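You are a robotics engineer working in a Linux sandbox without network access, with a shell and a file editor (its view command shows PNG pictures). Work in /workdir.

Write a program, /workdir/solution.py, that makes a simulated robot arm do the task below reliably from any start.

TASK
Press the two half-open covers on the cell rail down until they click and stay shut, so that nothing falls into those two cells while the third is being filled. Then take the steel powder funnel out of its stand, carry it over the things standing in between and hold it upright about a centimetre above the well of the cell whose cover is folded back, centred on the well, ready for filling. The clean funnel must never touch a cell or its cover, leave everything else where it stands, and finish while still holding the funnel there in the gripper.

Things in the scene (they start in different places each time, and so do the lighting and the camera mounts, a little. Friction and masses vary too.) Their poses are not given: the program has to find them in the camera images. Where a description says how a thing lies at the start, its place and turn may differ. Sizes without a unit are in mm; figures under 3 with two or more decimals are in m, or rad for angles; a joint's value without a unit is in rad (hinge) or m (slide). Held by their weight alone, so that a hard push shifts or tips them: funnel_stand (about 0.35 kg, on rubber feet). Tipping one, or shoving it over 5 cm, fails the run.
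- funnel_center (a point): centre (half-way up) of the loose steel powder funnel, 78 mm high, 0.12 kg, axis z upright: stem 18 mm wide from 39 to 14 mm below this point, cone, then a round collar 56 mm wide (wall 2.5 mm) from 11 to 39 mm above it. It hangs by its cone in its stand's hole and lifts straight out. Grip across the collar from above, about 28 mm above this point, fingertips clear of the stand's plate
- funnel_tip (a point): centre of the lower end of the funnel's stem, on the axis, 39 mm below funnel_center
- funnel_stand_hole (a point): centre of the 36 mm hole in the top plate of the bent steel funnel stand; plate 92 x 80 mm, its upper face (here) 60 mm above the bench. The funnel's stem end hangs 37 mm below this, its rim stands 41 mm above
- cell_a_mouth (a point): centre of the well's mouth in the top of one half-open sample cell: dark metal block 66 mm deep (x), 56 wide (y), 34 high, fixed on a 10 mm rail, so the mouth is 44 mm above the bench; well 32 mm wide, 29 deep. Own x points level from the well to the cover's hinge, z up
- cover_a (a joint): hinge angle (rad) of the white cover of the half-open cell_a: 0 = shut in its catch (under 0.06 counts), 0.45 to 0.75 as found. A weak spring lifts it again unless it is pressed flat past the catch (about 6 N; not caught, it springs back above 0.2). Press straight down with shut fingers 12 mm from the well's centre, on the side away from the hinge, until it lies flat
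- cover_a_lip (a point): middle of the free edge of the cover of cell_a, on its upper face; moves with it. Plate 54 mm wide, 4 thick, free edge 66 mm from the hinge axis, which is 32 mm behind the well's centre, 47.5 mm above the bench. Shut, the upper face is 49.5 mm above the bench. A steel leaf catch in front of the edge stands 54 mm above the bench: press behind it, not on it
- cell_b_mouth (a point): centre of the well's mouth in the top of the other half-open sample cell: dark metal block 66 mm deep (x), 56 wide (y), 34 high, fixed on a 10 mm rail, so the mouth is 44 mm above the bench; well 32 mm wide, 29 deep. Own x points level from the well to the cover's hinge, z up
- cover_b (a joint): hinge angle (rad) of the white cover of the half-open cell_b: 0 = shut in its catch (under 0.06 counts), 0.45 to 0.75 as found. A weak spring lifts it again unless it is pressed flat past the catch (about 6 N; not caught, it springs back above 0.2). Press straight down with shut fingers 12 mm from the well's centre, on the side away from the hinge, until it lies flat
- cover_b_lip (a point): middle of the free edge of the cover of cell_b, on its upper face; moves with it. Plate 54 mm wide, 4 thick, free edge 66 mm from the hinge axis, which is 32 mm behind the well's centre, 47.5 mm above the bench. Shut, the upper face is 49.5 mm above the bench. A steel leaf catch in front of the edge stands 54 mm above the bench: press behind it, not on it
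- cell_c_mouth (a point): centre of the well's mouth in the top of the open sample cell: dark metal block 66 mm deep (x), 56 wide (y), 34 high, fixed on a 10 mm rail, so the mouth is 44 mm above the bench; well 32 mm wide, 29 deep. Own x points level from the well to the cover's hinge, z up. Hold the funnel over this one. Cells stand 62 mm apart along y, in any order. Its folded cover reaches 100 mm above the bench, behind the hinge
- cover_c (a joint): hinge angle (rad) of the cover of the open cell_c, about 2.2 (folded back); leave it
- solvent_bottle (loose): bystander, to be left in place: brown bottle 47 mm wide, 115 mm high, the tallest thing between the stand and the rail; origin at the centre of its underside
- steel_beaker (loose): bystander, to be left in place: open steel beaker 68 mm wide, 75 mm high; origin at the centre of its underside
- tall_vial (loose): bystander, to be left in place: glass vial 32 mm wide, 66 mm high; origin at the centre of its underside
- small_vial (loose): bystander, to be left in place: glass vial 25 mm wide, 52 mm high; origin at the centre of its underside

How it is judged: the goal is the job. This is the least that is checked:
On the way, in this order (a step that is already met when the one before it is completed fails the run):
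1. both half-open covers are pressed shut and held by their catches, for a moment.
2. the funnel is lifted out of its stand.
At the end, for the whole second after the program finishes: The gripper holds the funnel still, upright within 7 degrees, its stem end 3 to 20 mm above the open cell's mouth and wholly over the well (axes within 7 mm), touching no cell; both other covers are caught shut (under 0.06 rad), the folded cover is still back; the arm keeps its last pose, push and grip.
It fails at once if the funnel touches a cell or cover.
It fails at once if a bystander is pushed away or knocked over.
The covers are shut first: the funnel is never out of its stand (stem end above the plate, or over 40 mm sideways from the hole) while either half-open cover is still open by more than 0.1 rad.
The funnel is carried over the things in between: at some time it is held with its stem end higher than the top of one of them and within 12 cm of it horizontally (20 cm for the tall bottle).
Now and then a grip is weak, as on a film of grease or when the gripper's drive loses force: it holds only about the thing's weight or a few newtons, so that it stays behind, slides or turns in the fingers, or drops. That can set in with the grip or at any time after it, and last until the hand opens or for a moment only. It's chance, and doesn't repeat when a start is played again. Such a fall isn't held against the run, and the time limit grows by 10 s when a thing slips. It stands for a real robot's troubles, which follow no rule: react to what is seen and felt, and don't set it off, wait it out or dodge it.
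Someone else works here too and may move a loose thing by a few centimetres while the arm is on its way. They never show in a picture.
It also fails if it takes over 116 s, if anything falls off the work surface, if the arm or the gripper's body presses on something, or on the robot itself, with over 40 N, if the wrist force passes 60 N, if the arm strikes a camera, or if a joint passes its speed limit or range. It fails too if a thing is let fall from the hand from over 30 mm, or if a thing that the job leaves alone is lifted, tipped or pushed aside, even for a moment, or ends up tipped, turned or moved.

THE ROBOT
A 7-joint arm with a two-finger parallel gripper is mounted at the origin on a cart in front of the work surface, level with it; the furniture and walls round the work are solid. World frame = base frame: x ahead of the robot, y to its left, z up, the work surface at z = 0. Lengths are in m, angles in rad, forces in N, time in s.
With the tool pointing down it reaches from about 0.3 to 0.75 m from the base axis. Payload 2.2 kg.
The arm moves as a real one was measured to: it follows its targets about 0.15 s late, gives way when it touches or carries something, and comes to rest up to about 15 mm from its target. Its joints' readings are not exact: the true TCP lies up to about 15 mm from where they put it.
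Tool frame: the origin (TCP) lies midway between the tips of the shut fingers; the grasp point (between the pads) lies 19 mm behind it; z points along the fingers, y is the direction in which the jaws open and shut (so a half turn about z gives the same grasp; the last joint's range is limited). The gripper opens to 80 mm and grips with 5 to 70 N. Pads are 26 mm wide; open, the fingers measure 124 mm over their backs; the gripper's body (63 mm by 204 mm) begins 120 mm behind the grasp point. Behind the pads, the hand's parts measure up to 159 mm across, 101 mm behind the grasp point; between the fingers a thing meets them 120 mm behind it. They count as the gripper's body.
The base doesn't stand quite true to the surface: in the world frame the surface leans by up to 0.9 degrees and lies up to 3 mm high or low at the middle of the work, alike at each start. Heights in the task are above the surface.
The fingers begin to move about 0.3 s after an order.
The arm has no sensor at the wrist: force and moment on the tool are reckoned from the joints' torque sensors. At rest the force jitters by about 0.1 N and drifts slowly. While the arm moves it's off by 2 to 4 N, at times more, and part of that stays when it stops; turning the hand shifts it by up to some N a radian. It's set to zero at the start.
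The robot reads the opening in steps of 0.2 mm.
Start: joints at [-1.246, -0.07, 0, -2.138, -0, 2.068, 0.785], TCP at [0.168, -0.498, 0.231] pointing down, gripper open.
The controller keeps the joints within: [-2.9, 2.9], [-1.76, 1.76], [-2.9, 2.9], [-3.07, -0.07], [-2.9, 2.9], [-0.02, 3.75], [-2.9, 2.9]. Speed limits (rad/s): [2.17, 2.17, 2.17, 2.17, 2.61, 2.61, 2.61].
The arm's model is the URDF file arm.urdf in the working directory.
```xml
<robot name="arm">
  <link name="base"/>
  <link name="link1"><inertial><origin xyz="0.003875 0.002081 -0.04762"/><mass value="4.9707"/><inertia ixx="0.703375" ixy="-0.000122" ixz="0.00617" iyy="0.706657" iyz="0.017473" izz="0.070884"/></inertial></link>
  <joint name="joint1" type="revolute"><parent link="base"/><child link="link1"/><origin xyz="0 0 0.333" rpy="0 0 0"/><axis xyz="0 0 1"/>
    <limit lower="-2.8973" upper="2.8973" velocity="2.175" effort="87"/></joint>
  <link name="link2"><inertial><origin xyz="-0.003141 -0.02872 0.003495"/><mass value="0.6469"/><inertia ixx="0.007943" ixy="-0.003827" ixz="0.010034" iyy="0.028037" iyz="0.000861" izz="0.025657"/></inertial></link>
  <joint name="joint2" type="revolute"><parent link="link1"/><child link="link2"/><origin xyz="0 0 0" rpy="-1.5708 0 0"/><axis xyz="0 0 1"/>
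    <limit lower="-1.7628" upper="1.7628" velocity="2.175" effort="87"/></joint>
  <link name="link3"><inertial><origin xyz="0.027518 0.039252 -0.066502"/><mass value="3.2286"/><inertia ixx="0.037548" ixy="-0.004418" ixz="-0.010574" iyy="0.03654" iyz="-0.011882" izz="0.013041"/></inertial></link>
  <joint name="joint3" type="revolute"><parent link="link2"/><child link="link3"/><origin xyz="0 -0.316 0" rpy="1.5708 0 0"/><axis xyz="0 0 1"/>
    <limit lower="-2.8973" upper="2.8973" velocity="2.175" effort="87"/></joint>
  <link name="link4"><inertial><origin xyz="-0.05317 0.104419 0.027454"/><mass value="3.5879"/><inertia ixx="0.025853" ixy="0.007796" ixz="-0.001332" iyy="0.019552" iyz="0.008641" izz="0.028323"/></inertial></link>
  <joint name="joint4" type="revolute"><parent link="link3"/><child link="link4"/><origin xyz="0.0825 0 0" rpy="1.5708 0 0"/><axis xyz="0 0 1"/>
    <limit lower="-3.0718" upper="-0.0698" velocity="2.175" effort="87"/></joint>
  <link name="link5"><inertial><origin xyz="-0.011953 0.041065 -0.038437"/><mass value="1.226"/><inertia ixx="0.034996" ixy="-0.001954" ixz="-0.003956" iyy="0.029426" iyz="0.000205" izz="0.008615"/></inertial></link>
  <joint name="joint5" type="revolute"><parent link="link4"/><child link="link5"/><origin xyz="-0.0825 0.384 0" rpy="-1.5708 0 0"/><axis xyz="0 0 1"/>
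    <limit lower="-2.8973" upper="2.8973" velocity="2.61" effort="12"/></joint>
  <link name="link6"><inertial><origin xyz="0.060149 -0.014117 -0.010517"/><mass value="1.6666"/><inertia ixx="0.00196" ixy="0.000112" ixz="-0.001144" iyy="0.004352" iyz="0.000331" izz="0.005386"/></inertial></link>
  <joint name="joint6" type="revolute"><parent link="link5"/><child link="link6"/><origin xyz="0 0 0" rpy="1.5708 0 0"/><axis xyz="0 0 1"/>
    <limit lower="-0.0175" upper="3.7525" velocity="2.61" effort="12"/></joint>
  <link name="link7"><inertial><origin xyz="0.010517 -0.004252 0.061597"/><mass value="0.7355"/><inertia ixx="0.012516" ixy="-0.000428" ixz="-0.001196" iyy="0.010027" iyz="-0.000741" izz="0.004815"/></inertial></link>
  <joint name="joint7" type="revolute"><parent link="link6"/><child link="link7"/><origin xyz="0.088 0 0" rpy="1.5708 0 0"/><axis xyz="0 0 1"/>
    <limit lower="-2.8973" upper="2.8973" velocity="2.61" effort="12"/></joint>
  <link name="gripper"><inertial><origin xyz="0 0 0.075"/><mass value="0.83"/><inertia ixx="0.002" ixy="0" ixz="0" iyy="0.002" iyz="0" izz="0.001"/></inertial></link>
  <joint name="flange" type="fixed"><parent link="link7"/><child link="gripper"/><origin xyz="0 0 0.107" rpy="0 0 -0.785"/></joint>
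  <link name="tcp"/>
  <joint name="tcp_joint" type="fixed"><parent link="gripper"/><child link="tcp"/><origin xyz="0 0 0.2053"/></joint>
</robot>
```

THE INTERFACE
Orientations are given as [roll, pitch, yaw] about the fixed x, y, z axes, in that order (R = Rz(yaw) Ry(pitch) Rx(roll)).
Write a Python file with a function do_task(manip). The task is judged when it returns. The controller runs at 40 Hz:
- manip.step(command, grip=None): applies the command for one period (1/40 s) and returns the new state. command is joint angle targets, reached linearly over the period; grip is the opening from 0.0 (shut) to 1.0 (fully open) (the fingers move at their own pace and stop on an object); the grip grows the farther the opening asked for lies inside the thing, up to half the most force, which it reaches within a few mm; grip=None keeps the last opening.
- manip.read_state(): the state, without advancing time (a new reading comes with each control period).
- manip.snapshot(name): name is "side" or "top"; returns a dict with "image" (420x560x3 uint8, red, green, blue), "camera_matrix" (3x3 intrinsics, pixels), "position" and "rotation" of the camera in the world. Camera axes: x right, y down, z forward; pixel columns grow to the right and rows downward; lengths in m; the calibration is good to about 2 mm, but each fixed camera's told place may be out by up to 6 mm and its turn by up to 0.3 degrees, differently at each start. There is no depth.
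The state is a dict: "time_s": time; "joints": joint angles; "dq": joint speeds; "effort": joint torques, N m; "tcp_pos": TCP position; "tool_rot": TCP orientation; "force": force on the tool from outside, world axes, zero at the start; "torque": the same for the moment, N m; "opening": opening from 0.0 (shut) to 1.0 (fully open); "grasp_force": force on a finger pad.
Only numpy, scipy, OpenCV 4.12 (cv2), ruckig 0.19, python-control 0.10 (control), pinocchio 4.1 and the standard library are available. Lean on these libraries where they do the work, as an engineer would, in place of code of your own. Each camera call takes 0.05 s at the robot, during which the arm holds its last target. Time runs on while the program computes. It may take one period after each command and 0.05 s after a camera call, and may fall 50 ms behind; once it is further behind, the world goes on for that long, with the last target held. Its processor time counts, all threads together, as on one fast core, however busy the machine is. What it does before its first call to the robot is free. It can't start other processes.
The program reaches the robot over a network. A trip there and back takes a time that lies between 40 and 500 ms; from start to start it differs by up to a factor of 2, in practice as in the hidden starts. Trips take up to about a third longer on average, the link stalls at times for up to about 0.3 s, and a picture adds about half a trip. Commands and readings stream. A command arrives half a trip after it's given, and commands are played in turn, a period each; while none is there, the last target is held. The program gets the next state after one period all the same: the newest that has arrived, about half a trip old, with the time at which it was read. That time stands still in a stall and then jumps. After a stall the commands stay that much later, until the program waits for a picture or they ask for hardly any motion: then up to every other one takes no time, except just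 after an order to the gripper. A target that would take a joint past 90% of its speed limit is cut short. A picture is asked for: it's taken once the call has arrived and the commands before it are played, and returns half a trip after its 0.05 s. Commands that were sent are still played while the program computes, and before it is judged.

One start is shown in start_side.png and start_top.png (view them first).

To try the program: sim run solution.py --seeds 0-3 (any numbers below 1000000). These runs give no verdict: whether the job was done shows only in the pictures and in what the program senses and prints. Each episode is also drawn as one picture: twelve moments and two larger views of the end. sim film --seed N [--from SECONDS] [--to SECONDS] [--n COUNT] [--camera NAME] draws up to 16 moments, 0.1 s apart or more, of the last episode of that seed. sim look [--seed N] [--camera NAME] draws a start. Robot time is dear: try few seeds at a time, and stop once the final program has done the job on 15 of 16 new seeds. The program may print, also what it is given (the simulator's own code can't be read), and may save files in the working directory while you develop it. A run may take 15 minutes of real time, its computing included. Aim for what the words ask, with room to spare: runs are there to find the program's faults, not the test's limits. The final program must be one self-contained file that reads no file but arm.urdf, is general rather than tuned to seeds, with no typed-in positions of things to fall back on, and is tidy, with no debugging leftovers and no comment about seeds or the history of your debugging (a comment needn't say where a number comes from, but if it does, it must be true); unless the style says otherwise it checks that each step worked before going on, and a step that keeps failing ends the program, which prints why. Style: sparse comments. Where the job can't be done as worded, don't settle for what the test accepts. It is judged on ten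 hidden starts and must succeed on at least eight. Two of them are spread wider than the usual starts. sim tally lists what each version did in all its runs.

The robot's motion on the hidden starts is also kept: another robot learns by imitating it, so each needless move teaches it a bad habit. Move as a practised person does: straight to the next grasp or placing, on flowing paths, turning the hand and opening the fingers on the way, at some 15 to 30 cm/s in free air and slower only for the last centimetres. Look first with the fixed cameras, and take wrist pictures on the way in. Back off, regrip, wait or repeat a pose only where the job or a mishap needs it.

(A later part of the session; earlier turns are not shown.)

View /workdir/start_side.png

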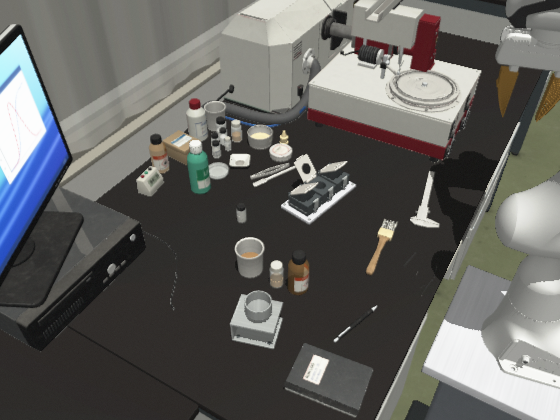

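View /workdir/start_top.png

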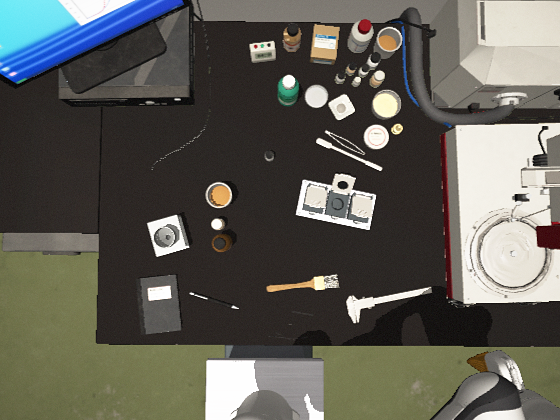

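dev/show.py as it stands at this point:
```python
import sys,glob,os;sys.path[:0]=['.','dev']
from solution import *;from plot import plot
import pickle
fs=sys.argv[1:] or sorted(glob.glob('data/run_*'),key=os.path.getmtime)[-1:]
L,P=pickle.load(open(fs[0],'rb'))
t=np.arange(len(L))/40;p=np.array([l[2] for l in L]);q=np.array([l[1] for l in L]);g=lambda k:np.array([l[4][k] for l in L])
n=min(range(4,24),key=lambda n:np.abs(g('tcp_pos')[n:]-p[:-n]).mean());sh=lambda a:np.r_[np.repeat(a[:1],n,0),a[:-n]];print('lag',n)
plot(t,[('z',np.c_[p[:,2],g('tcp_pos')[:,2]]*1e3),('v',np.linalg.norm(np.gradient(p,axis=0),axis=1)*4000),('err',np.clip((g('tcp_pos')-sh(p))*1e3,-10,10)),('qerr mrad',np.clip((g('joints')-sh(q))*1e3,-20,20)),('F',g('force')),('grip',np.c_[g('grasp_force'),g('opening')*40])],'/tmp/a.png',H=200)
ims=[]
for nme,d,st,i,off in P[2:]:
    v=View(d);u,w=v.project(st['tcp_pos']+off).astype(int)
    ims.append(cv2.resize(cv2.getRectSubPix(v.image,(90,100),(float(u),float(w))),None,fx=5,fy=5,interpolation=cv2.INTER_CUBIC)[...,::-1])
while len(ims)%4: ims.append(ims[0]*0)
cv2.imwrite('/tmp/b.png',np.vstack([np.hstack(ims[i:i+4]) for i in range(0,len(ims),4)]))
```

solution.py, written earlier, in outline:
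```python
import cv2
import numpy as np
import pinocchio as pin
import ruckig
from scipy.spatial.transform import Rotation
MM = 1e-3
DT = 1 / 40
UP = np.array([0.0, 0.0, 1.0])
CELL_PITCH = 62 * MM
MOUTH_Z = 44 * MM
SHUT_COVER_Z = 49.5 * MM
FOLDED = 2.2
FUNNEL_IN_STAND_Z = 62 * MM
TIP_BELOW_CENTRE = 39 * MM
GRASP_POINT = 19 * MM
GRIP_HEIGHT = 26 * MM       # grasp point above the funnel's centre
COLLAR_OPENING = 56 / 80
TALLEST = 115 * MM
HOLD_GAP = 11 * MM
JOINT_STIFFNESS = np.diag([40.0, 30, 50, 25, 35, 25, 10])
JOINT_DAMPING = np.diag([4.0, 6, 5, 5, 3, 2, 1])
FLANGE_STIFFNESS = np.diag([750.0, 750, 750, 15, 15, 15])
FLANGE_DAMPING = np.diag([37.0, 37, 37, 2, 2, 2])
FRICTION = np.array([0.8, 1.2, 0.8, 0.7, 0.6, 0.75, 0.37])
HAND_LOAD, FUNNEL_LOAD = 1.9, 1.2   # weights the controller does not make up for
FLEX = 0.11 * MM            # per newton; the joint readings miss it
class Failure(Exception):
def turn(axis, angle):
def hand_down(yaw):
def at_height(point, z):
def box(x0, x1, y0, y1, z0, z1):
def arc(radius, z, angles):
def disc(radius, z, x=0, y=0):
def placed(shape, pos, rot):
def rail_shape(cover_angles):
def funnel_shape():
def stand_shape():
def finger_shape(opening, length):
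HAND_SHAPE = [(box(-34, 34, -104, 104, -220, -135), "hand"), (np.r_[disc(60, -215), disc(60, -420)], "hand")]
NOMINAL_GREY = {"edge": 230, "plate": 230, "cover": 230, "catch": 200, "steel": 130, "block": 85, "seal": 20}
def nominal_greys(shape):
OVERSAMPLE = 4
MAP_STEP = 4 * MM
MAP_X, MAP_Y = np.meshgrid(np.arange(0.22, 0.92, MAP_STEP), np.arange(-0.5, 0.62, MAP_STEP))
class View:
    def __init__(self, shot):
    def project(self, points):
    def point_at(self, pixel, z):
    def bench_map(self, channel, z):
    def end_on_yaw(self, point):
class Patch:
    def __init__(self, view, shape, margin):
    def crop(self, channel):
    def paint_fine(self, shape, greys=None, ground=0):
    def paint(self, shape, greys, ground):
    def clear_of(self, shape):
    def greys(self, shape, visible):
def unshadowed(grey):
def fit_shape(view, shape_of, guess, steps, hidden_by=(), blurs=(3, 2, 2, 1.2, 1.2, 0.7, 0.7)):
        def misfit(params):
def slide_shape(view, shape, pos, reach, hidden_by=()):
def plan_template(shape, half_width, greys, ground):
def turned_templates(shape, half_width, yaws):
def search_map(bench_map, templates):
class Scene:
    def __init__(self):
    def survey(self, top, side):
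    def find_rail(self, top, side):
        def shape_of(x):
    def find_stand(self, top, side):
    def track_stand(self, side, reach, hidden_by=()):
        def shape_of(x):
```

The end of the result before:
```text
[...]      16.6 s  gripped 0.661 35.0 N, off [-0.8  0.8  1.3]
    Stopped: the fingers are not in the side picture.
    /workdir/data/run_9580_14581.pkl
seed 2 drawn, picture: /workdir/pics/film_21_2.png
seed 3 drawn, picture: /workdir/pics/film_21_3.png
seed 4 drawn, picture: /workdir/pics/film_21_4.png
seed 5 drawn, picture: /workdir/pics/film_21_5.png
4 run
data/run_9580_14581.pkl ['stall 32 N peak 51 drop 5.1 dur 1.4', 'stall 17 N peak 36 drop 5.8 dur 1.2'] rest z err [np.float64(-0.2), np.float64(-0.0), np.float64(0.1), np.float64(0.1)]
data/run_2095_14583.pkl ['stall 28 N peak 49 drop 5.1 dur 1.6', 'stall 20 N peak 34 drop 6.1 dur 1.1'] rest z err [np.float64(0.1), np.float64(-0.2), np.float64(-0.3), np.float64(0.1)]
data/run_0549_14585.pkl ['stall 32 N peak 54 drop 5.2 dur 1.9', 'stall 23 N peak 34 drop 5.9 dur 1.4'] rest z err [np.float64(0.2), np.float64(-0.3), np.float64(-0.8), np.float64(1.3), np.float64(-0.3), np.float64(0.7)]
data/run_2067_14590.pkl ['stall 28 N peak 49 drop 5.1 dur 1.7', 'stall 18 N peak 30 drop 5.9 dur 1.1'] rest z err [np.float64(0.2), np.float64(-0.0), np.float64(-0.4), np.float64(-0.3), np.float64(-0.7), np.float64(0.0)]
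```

```bash
cd /workdir; cat > dev/an2.py <<'E'
import sys,glob,os;sys.path[:0]=['.','dev']
from solution import *
import pickle
np.set_printoptions(precision=2,suppress=True,linewidth=200)
def tr(S):
    last=None;n=0
    for st in S:
        if st['opening']<.1 and .053<st['tcp_pos'][2]<.0615 and st['time_s']!=last and (st['dq'][1]>-.02):
            n+=1
            if n%2:print('   %.2f'%st['time_s'],st['tcp_pos']*1e3,st['force'],st['torque'],round(st['grasp_force'],1),st['tool_rot'][:2].round(3)*1e3%3141.6,round(st['opening'],4))
        last=st['time_s']
tr([l[2] for l in pickle.load(open('data/exp_507.pkl','rb'))[0]]);print()
tr([l[4] for l in pickle.load(open('data/run_2067_14590.pkl','rb'))[0]])
E
python3 dev/an2.py; python3 dev/show.py data/run_2095_14583.pkl; cp /tmp/b.png /tmp/c.png;  python3 dev/show.py data/run_9580_14581.pkl;cp /tmp/b.png /tmp/d.png; python3 dev/show.py data/run_2067_14590.pkl; python3 -c "
import cv2,numpy as np
cv2.imwrite('/tmp/b.png',np.vstack([cv2.imread('/tmp/%s.png'%n) for n in 'cdb']))"
```

View /tmp/b.png

View /tmp/a.png

```text
   8.97 [ 500.42 -224.43   61.1 ] [-1.32  0.53 -1.19] [-0.01  0.26  0.01] 0.3 [11.6 15. ] 0.0048
   9.03 [ 500.37 -224.42   59.99] [-1.36  0.29 -0.95] [-0.03  0.27  0.01] 0.3 [11.6 15. ] 0.0048
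   9.07 [ 500.33 -224.41   59.21] [-2.09  0.92  0.61] [0.03 0.46 0.03] 1.4 [11.6 16. ] 0.0048
   9.12 [ 500.31 -224.47   58.78] [-2.7   0.79  3.2 ] [0.17 0.66 0.02] 2.6 [11.6 16. ] 0.0048
   9.18 [ 500.32 -224.46   58.79] [-3.14  0.88  3.36] [0.18 0.71 0.01] 2.5 [11.6 16. ] 0.0048
   9.22 [ 500.29 -224.46   58.77] [-3.4   0.75  3.72] [ 0.16  0.69 -0.  ] 2.5 [11.6 16. ] 0.0048
   9.27 [ 500.27 -224.46   58.72] [-3.39  0.53  4.02] [ 0.14  0.69 -0.01] 2.7 [11.6 16. ] 0.0048
   9.29 [ 500.26 -224.45   58.67] [-3.43  0.78  4.38] [0.18 0.71 0.  ] 2.8 [11.6 16. ] 0.0048
   9.34 [ 500.25 -224.44   58.55] [-3.93  0.87  4.92] [0.21 0.8  0.  ] 3.3 [11.6 15. ] 0.0048
   9.45 [ 500.22 -224.43   58.32] [-4.18  0.69  7.08] [0.27 0.94 0.  ] 4.3 [11.6 15. ] 0.0048
   9.50 [ 500.21 -224.42   58.22] [-4.1  0.8  8.3] [ 0.3   0.96 -0.  ] 4.7 [11.6 14. ] 0.0048
   9.54 [ 500.2  -224.42   58.14] [-4.16  1.08  9.03] [0.33 0.98 0.  ] 5.1 [11.6 14. ] 0.0048
   9.60 [ 500.18 -224.41   58.04] [-4.54  1.1  10.13] [0.38 1.07 0.01] 5.6 [11.6 14. ] 0.0048
   9.65 [ 500.17 -224.41   57.95] [-4.36  1.13 10.56] [0.41 1.13 0.  ] 6.0 [11.6 14. ] 0.0048
   9.71 [ 500.16 -224.4    57.85] [-4.73  1.13 12.36] [0.43 1.19 0.  ] 6.5 [10.6 14. ] 0.0048
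   9.75 [ 500.12 -224.39   57.7 ] [-4.02  0.6  10.72] [ 0.26  1.07 -0.01] 5.5 [10.6 14. ] 0.0048
   9.80 [ 500.09 -224.42   57.18] [-4.98  1.4  14.78] [0.52 1.38 0.01] 8.1 [10.6 13. ] 0.0048
   9.86 [ 499.78 -224.3    56.16] [-3.62  0.16  4.7 ] [ 0.08  0.69 -0.01] 2.6 [10.6 14. ] 0.0048
   9.91 [ 499.42 -224.15   53.11] [-2.67 -0.81  4.58] [-0.05  0.25 -0.06] 3.0 [11.6 14. ] 0.0048
   18.32 [ 498.81 -101.71   60.75] [ 0.68 -2.45  0.97] [-0.22  0.03 -0.09] 0.3 [ 6.6 19. ] 0.0048
   18.38 [ 498.75 -101.69   59.63] [ 0.48 -2.8   2.4 ] [-0.21  0.18 -0.09] 1.1 [ 6.6 19. ] 0.0048
   18.44 [ 498.75 -101.71   59.1 ] [-0.97 -2.99  4.1 ] [-0.16  0.55 -0.12] 2.7 [ 6.6 19. ] 0.0048
   18.49 [ 498.75 -101.72   59.1 ] [-0.98 -3.26  4.03] [-0.14  0.61 -0.11] 2.6 [ 6.6 19. ] 0.0048
   18.54 [ 498.73 -101.72   59.08] [-0.89 -3.17  4.25] [-0.14  0.57 -0.12] 2.6 [ 6.6 19. ] 0.0048
   18.60 [ 498.7  -101.71   59.01] [-0.82 -2.91  4.66] [-0.13  0.57 -0.12] 2.8 [ 6.6 19. ] 0.0048
   18.67 [ 498.68 -101.71   58.87] [-1.21 -2.05  5.58] [-0.04  0.69 -0.08] 3.5 [ 6.6 18. ] 0.0048
   18.72 [ 498.66 -101.7    58.75] [-1.69 -1.9   7.04] [ 0.    0.77 -0.08] 4.0 [ 6.6 18. ] 0.0048
   18.75 [ 498.65 -101.7    58.68] [-1.56 -2.06  7.16] [ 0.01  0.81 -0.09] 4.3 [ 6.6 18. ] 0.0048
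   18.82 [ 498.64 -101.7    58.56] [-1.47 -1.53  8.18] [ 0.07  0.87 -0.06] 4.8 [ 5.6 17. ] 0.0048
   18.87 [ 498.63 -101.69   58.47] [-2.1  -1.27  9.58] [ 0.11  0.97 -0.05] 5.3 [ 5.6 17. ] 0.0048
   18.90 [ 498.62 -101.7    58.41] [-2.02 -1.44 10.27] [ 0.12  1.01 -0.06] 5.6 [ 5.6 17. ] 0.0048
   18.95 [ 498.58 -101.68   58.25] [-1.66 -1.61  8.5 ] [ 0.03  0.89 -0.06] 4.9 [ 5.6 17. ] 0.0048
   18.99 [ 498.56 -101.68   57.85] [-3.08 -1.33 11.56] [ 0.11  1.23 -0.05] 6.7 [ 5.6 16. ] 0.0048
   19.07 [ 498.56 -101.68   57.7 ] [-3.68 -1.43 12.78] [ 0.12  1.41 -0.06] 7.2 [ 5.6 16. ] 0.0048
   19.12 [ 498.53 -101.67   57.66] [-3.92 -1.14 13.49] [ 0.14  1.4  -0.06] 7.4 [ 5.6 16. ] 0.0048
   19.17 [ 498.52 -101.67   57.58] [-3.87 -1.58 14.24] [ 0.15  1.47 -0.08] 7.9 [ 5.6 16. ] 0.0048
   19.20 [ 498.46 -101.66   57.47] [-3.21 -1.5  10.81] [ 0.1   1.22 -0.07] 5.8 [ 5.6 16. ] 0.0048
   19.25 [ 498.11 -101.58   56.04] [-2.7  -1.72  5.49] [-0.1   0.53 -0.07] 2.0 [ 5.6 16. ] 0.0048

   5.17 [ 500.82 -231.47   61.09] [-1.03  0.16 -2.61] [-0.01  0.33  0.01] 0.3 [   0.6 3140.6] 0.0048
   5.26 [ 500.77 -231.55   58.22] [-4.15  2.09  8.03] [0.48 1.26 0.04] 5.8 [   0.6 3140.6] 0.0048
   5.30 [ 500.8  -231.62   58.31] [-4.68  2.71  7.4 ] [0.61 1.32 0.05] 4.5 [   0.6 3140.6] 0.0048
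   5.36 [ 500.77 -231.6    58.29] [-3.98  2.19  7.72] [0.56 1.22 0.03] 4.7 [   0.6 3140.6] 0.0048
   5.41 [ 500.66 -231.54   58.19] [-3.51  1.78  8.19] [0.46 1.09 0.01] 5.1 [   0.6 3140.6] 0.0048
   5.46 [ 500.63 -231.54   58.1 ] [-3.28  1.71  9.74] [0.49 1.09 0.01] 5.6 [   0.6 3140.6] 0.0048
   5.51 [ 500.6  -231.52   57.9 ] [-3.54  1.78 11.06] [0.56 1.21 0.03] 6.6 [   0.6 3139.6] 0.0048
   5.56 [ 500.59 -231.52   57.72] [-3.67  2.36 13.54] [0.64 1.32 0.03] 7.6 [   0.4 3139.6] 0.0048
   5.62 [ 500.56 -231.5    57.53] [-3.79  2.31 15.2 ] [0.71 1.46 0.02] 8.7 [3141.  3138.6] 0.0048
   5.67 [ 500.57 -231.5    57.47] [-3.7   2.25 16.36] [0.76 1.54 0.02] 9.0 [3141.  3138.6] 0.0048
   5.72 [ 500.55 -231.49   57.42] [-3.53  2.02 17.21] [0.76 1.52 0.03] 9.3 [3141.  3138.6] 0.0048
   5.77 [ 500.52 -231.49   57.32] [-4.06  2.55 18.54] [0.79 1.57 0.02] 9.9 [3141.  3138.6] 0.0048
   5.80 [ 500.53 -231.48   57.26] [-3.76  2.37 19.16] [0.82 1.61 0.02] 10.3 [3141.  3138.6] 0.0048
   5.85 [ 500.51 -231.48   57.18] [-4.04  2.6  20.04] [0.86 1.69 0.03] 10.8 [3141.  3137.6] 0.0048
   5.90 [ 500.51 -231.47   57.11] [-4.42  2.72 20.87] [0.9  1.75 0.03] 11.3 [3141.  3137.6] 0.0048
   5.95 [ 500.48 -231.47   57.03] [-4.42  2.6  21.67] [0.93 1.83 0.02] 11.7 [3141.  3137.6] 0.0048
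   6.02 [ 500.48 -231.46   56.94] [-4.76  3.35 22.79] [1.   1.89 0.05] 12.3 [3141.  3137.6] 0.0048
   6.06 [ 500.47 -231.46   56.89] [-5.25  3.47 24.27] [1.04 1.95 0.06] 12.7 [3141.  3137.6] 0.0048
   6.11 [ 500.46 -231.46   56.81] [-5.29  3.82 25.22] [1.1  2.01 0.07] 13.2 [3140.  3137.6] 0.0048
   6.16 [ 500.45 -231.45   56.75] [-5.17  3.87 26.15] [1.14 2.06 0.07] 13.7 [3140.  3136.6] 0.0048
   6.22 [ 500.44 -231.44   56.67] [-5.83  3.94 27.59] [1.18 2.16 0.06] 14.3 [3140.  3136.6] 0.0048
   6.27 [ 500.39 -231.43   56.57] [-2.95  1.73 13.57] [0.34 1.42 0.08] 5.4 [3140.  3136.6] 0.0048
   9.11 [ 497.87 -102.56   60.92] [-1.77 -0.02 -1.01] [-0.03  0.32 -0.03] 0.3 [3140.  3132.6] 0.0048
   9.17 [ 497.87 -102.57   58.93] [-5.12 -0.69  8.71] [ 0.1   1.22 -0.06] 5.3 [3140.  3133.6] 0.0048
   9.20 [ 497.87 -102.56   58.78] [-6.72 -0.55  9.78] [ 0.15  1.56 -0.06] 5.5 [3140.  3133.6] 0.0048
   9.23 [ 497.91 -102.57   58.83] [-6.57 -0.6   9.88] [ 0.14  1.53 -0.06] 5.2 [3140.  3133.6] 0.0048
   9.28 [ 497.88 -102.56   58.81] [-6.18 -0.8  10.09] [ 0.12  1.48 -0.06] 5.1 [3140.  3133.6] 0.0048
   9.33 [ 497.79 -102.54   58.72] [-6.31 -0.46 10.57] [ 0.13  1.41 -0.05] 5.6 [3140.  3133.6] 0.0048
   9.44 [ 497.73 -102.54   58.38] [-6.83 -0.16 14.02] [ 0.24  1.65 -0.05] 7.5 [3140.  3132.6] 0.0048
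   9.49 [ 497.71 -102.53   58.2 ] [-7.33 -0.17 16.55] [ 0.27  1.8  -0.05] 8.5 [3140.  3131.6] 0.0048
   9.53 [ 497.69 -102.53   58.06] [-6.77 -0.26 15.82] [ 0.2   1.71 -0.04] 7.5 [3140.  3131.6] 0.0048
   9.58 [ 497.36 -102.46   57.05] [-4.67 -0.2   6.07] [ 0.05  0.92 -0.04] 2.9 [3140.  3130.6] 0.0048
lag 16
lag 18
lag 15
```

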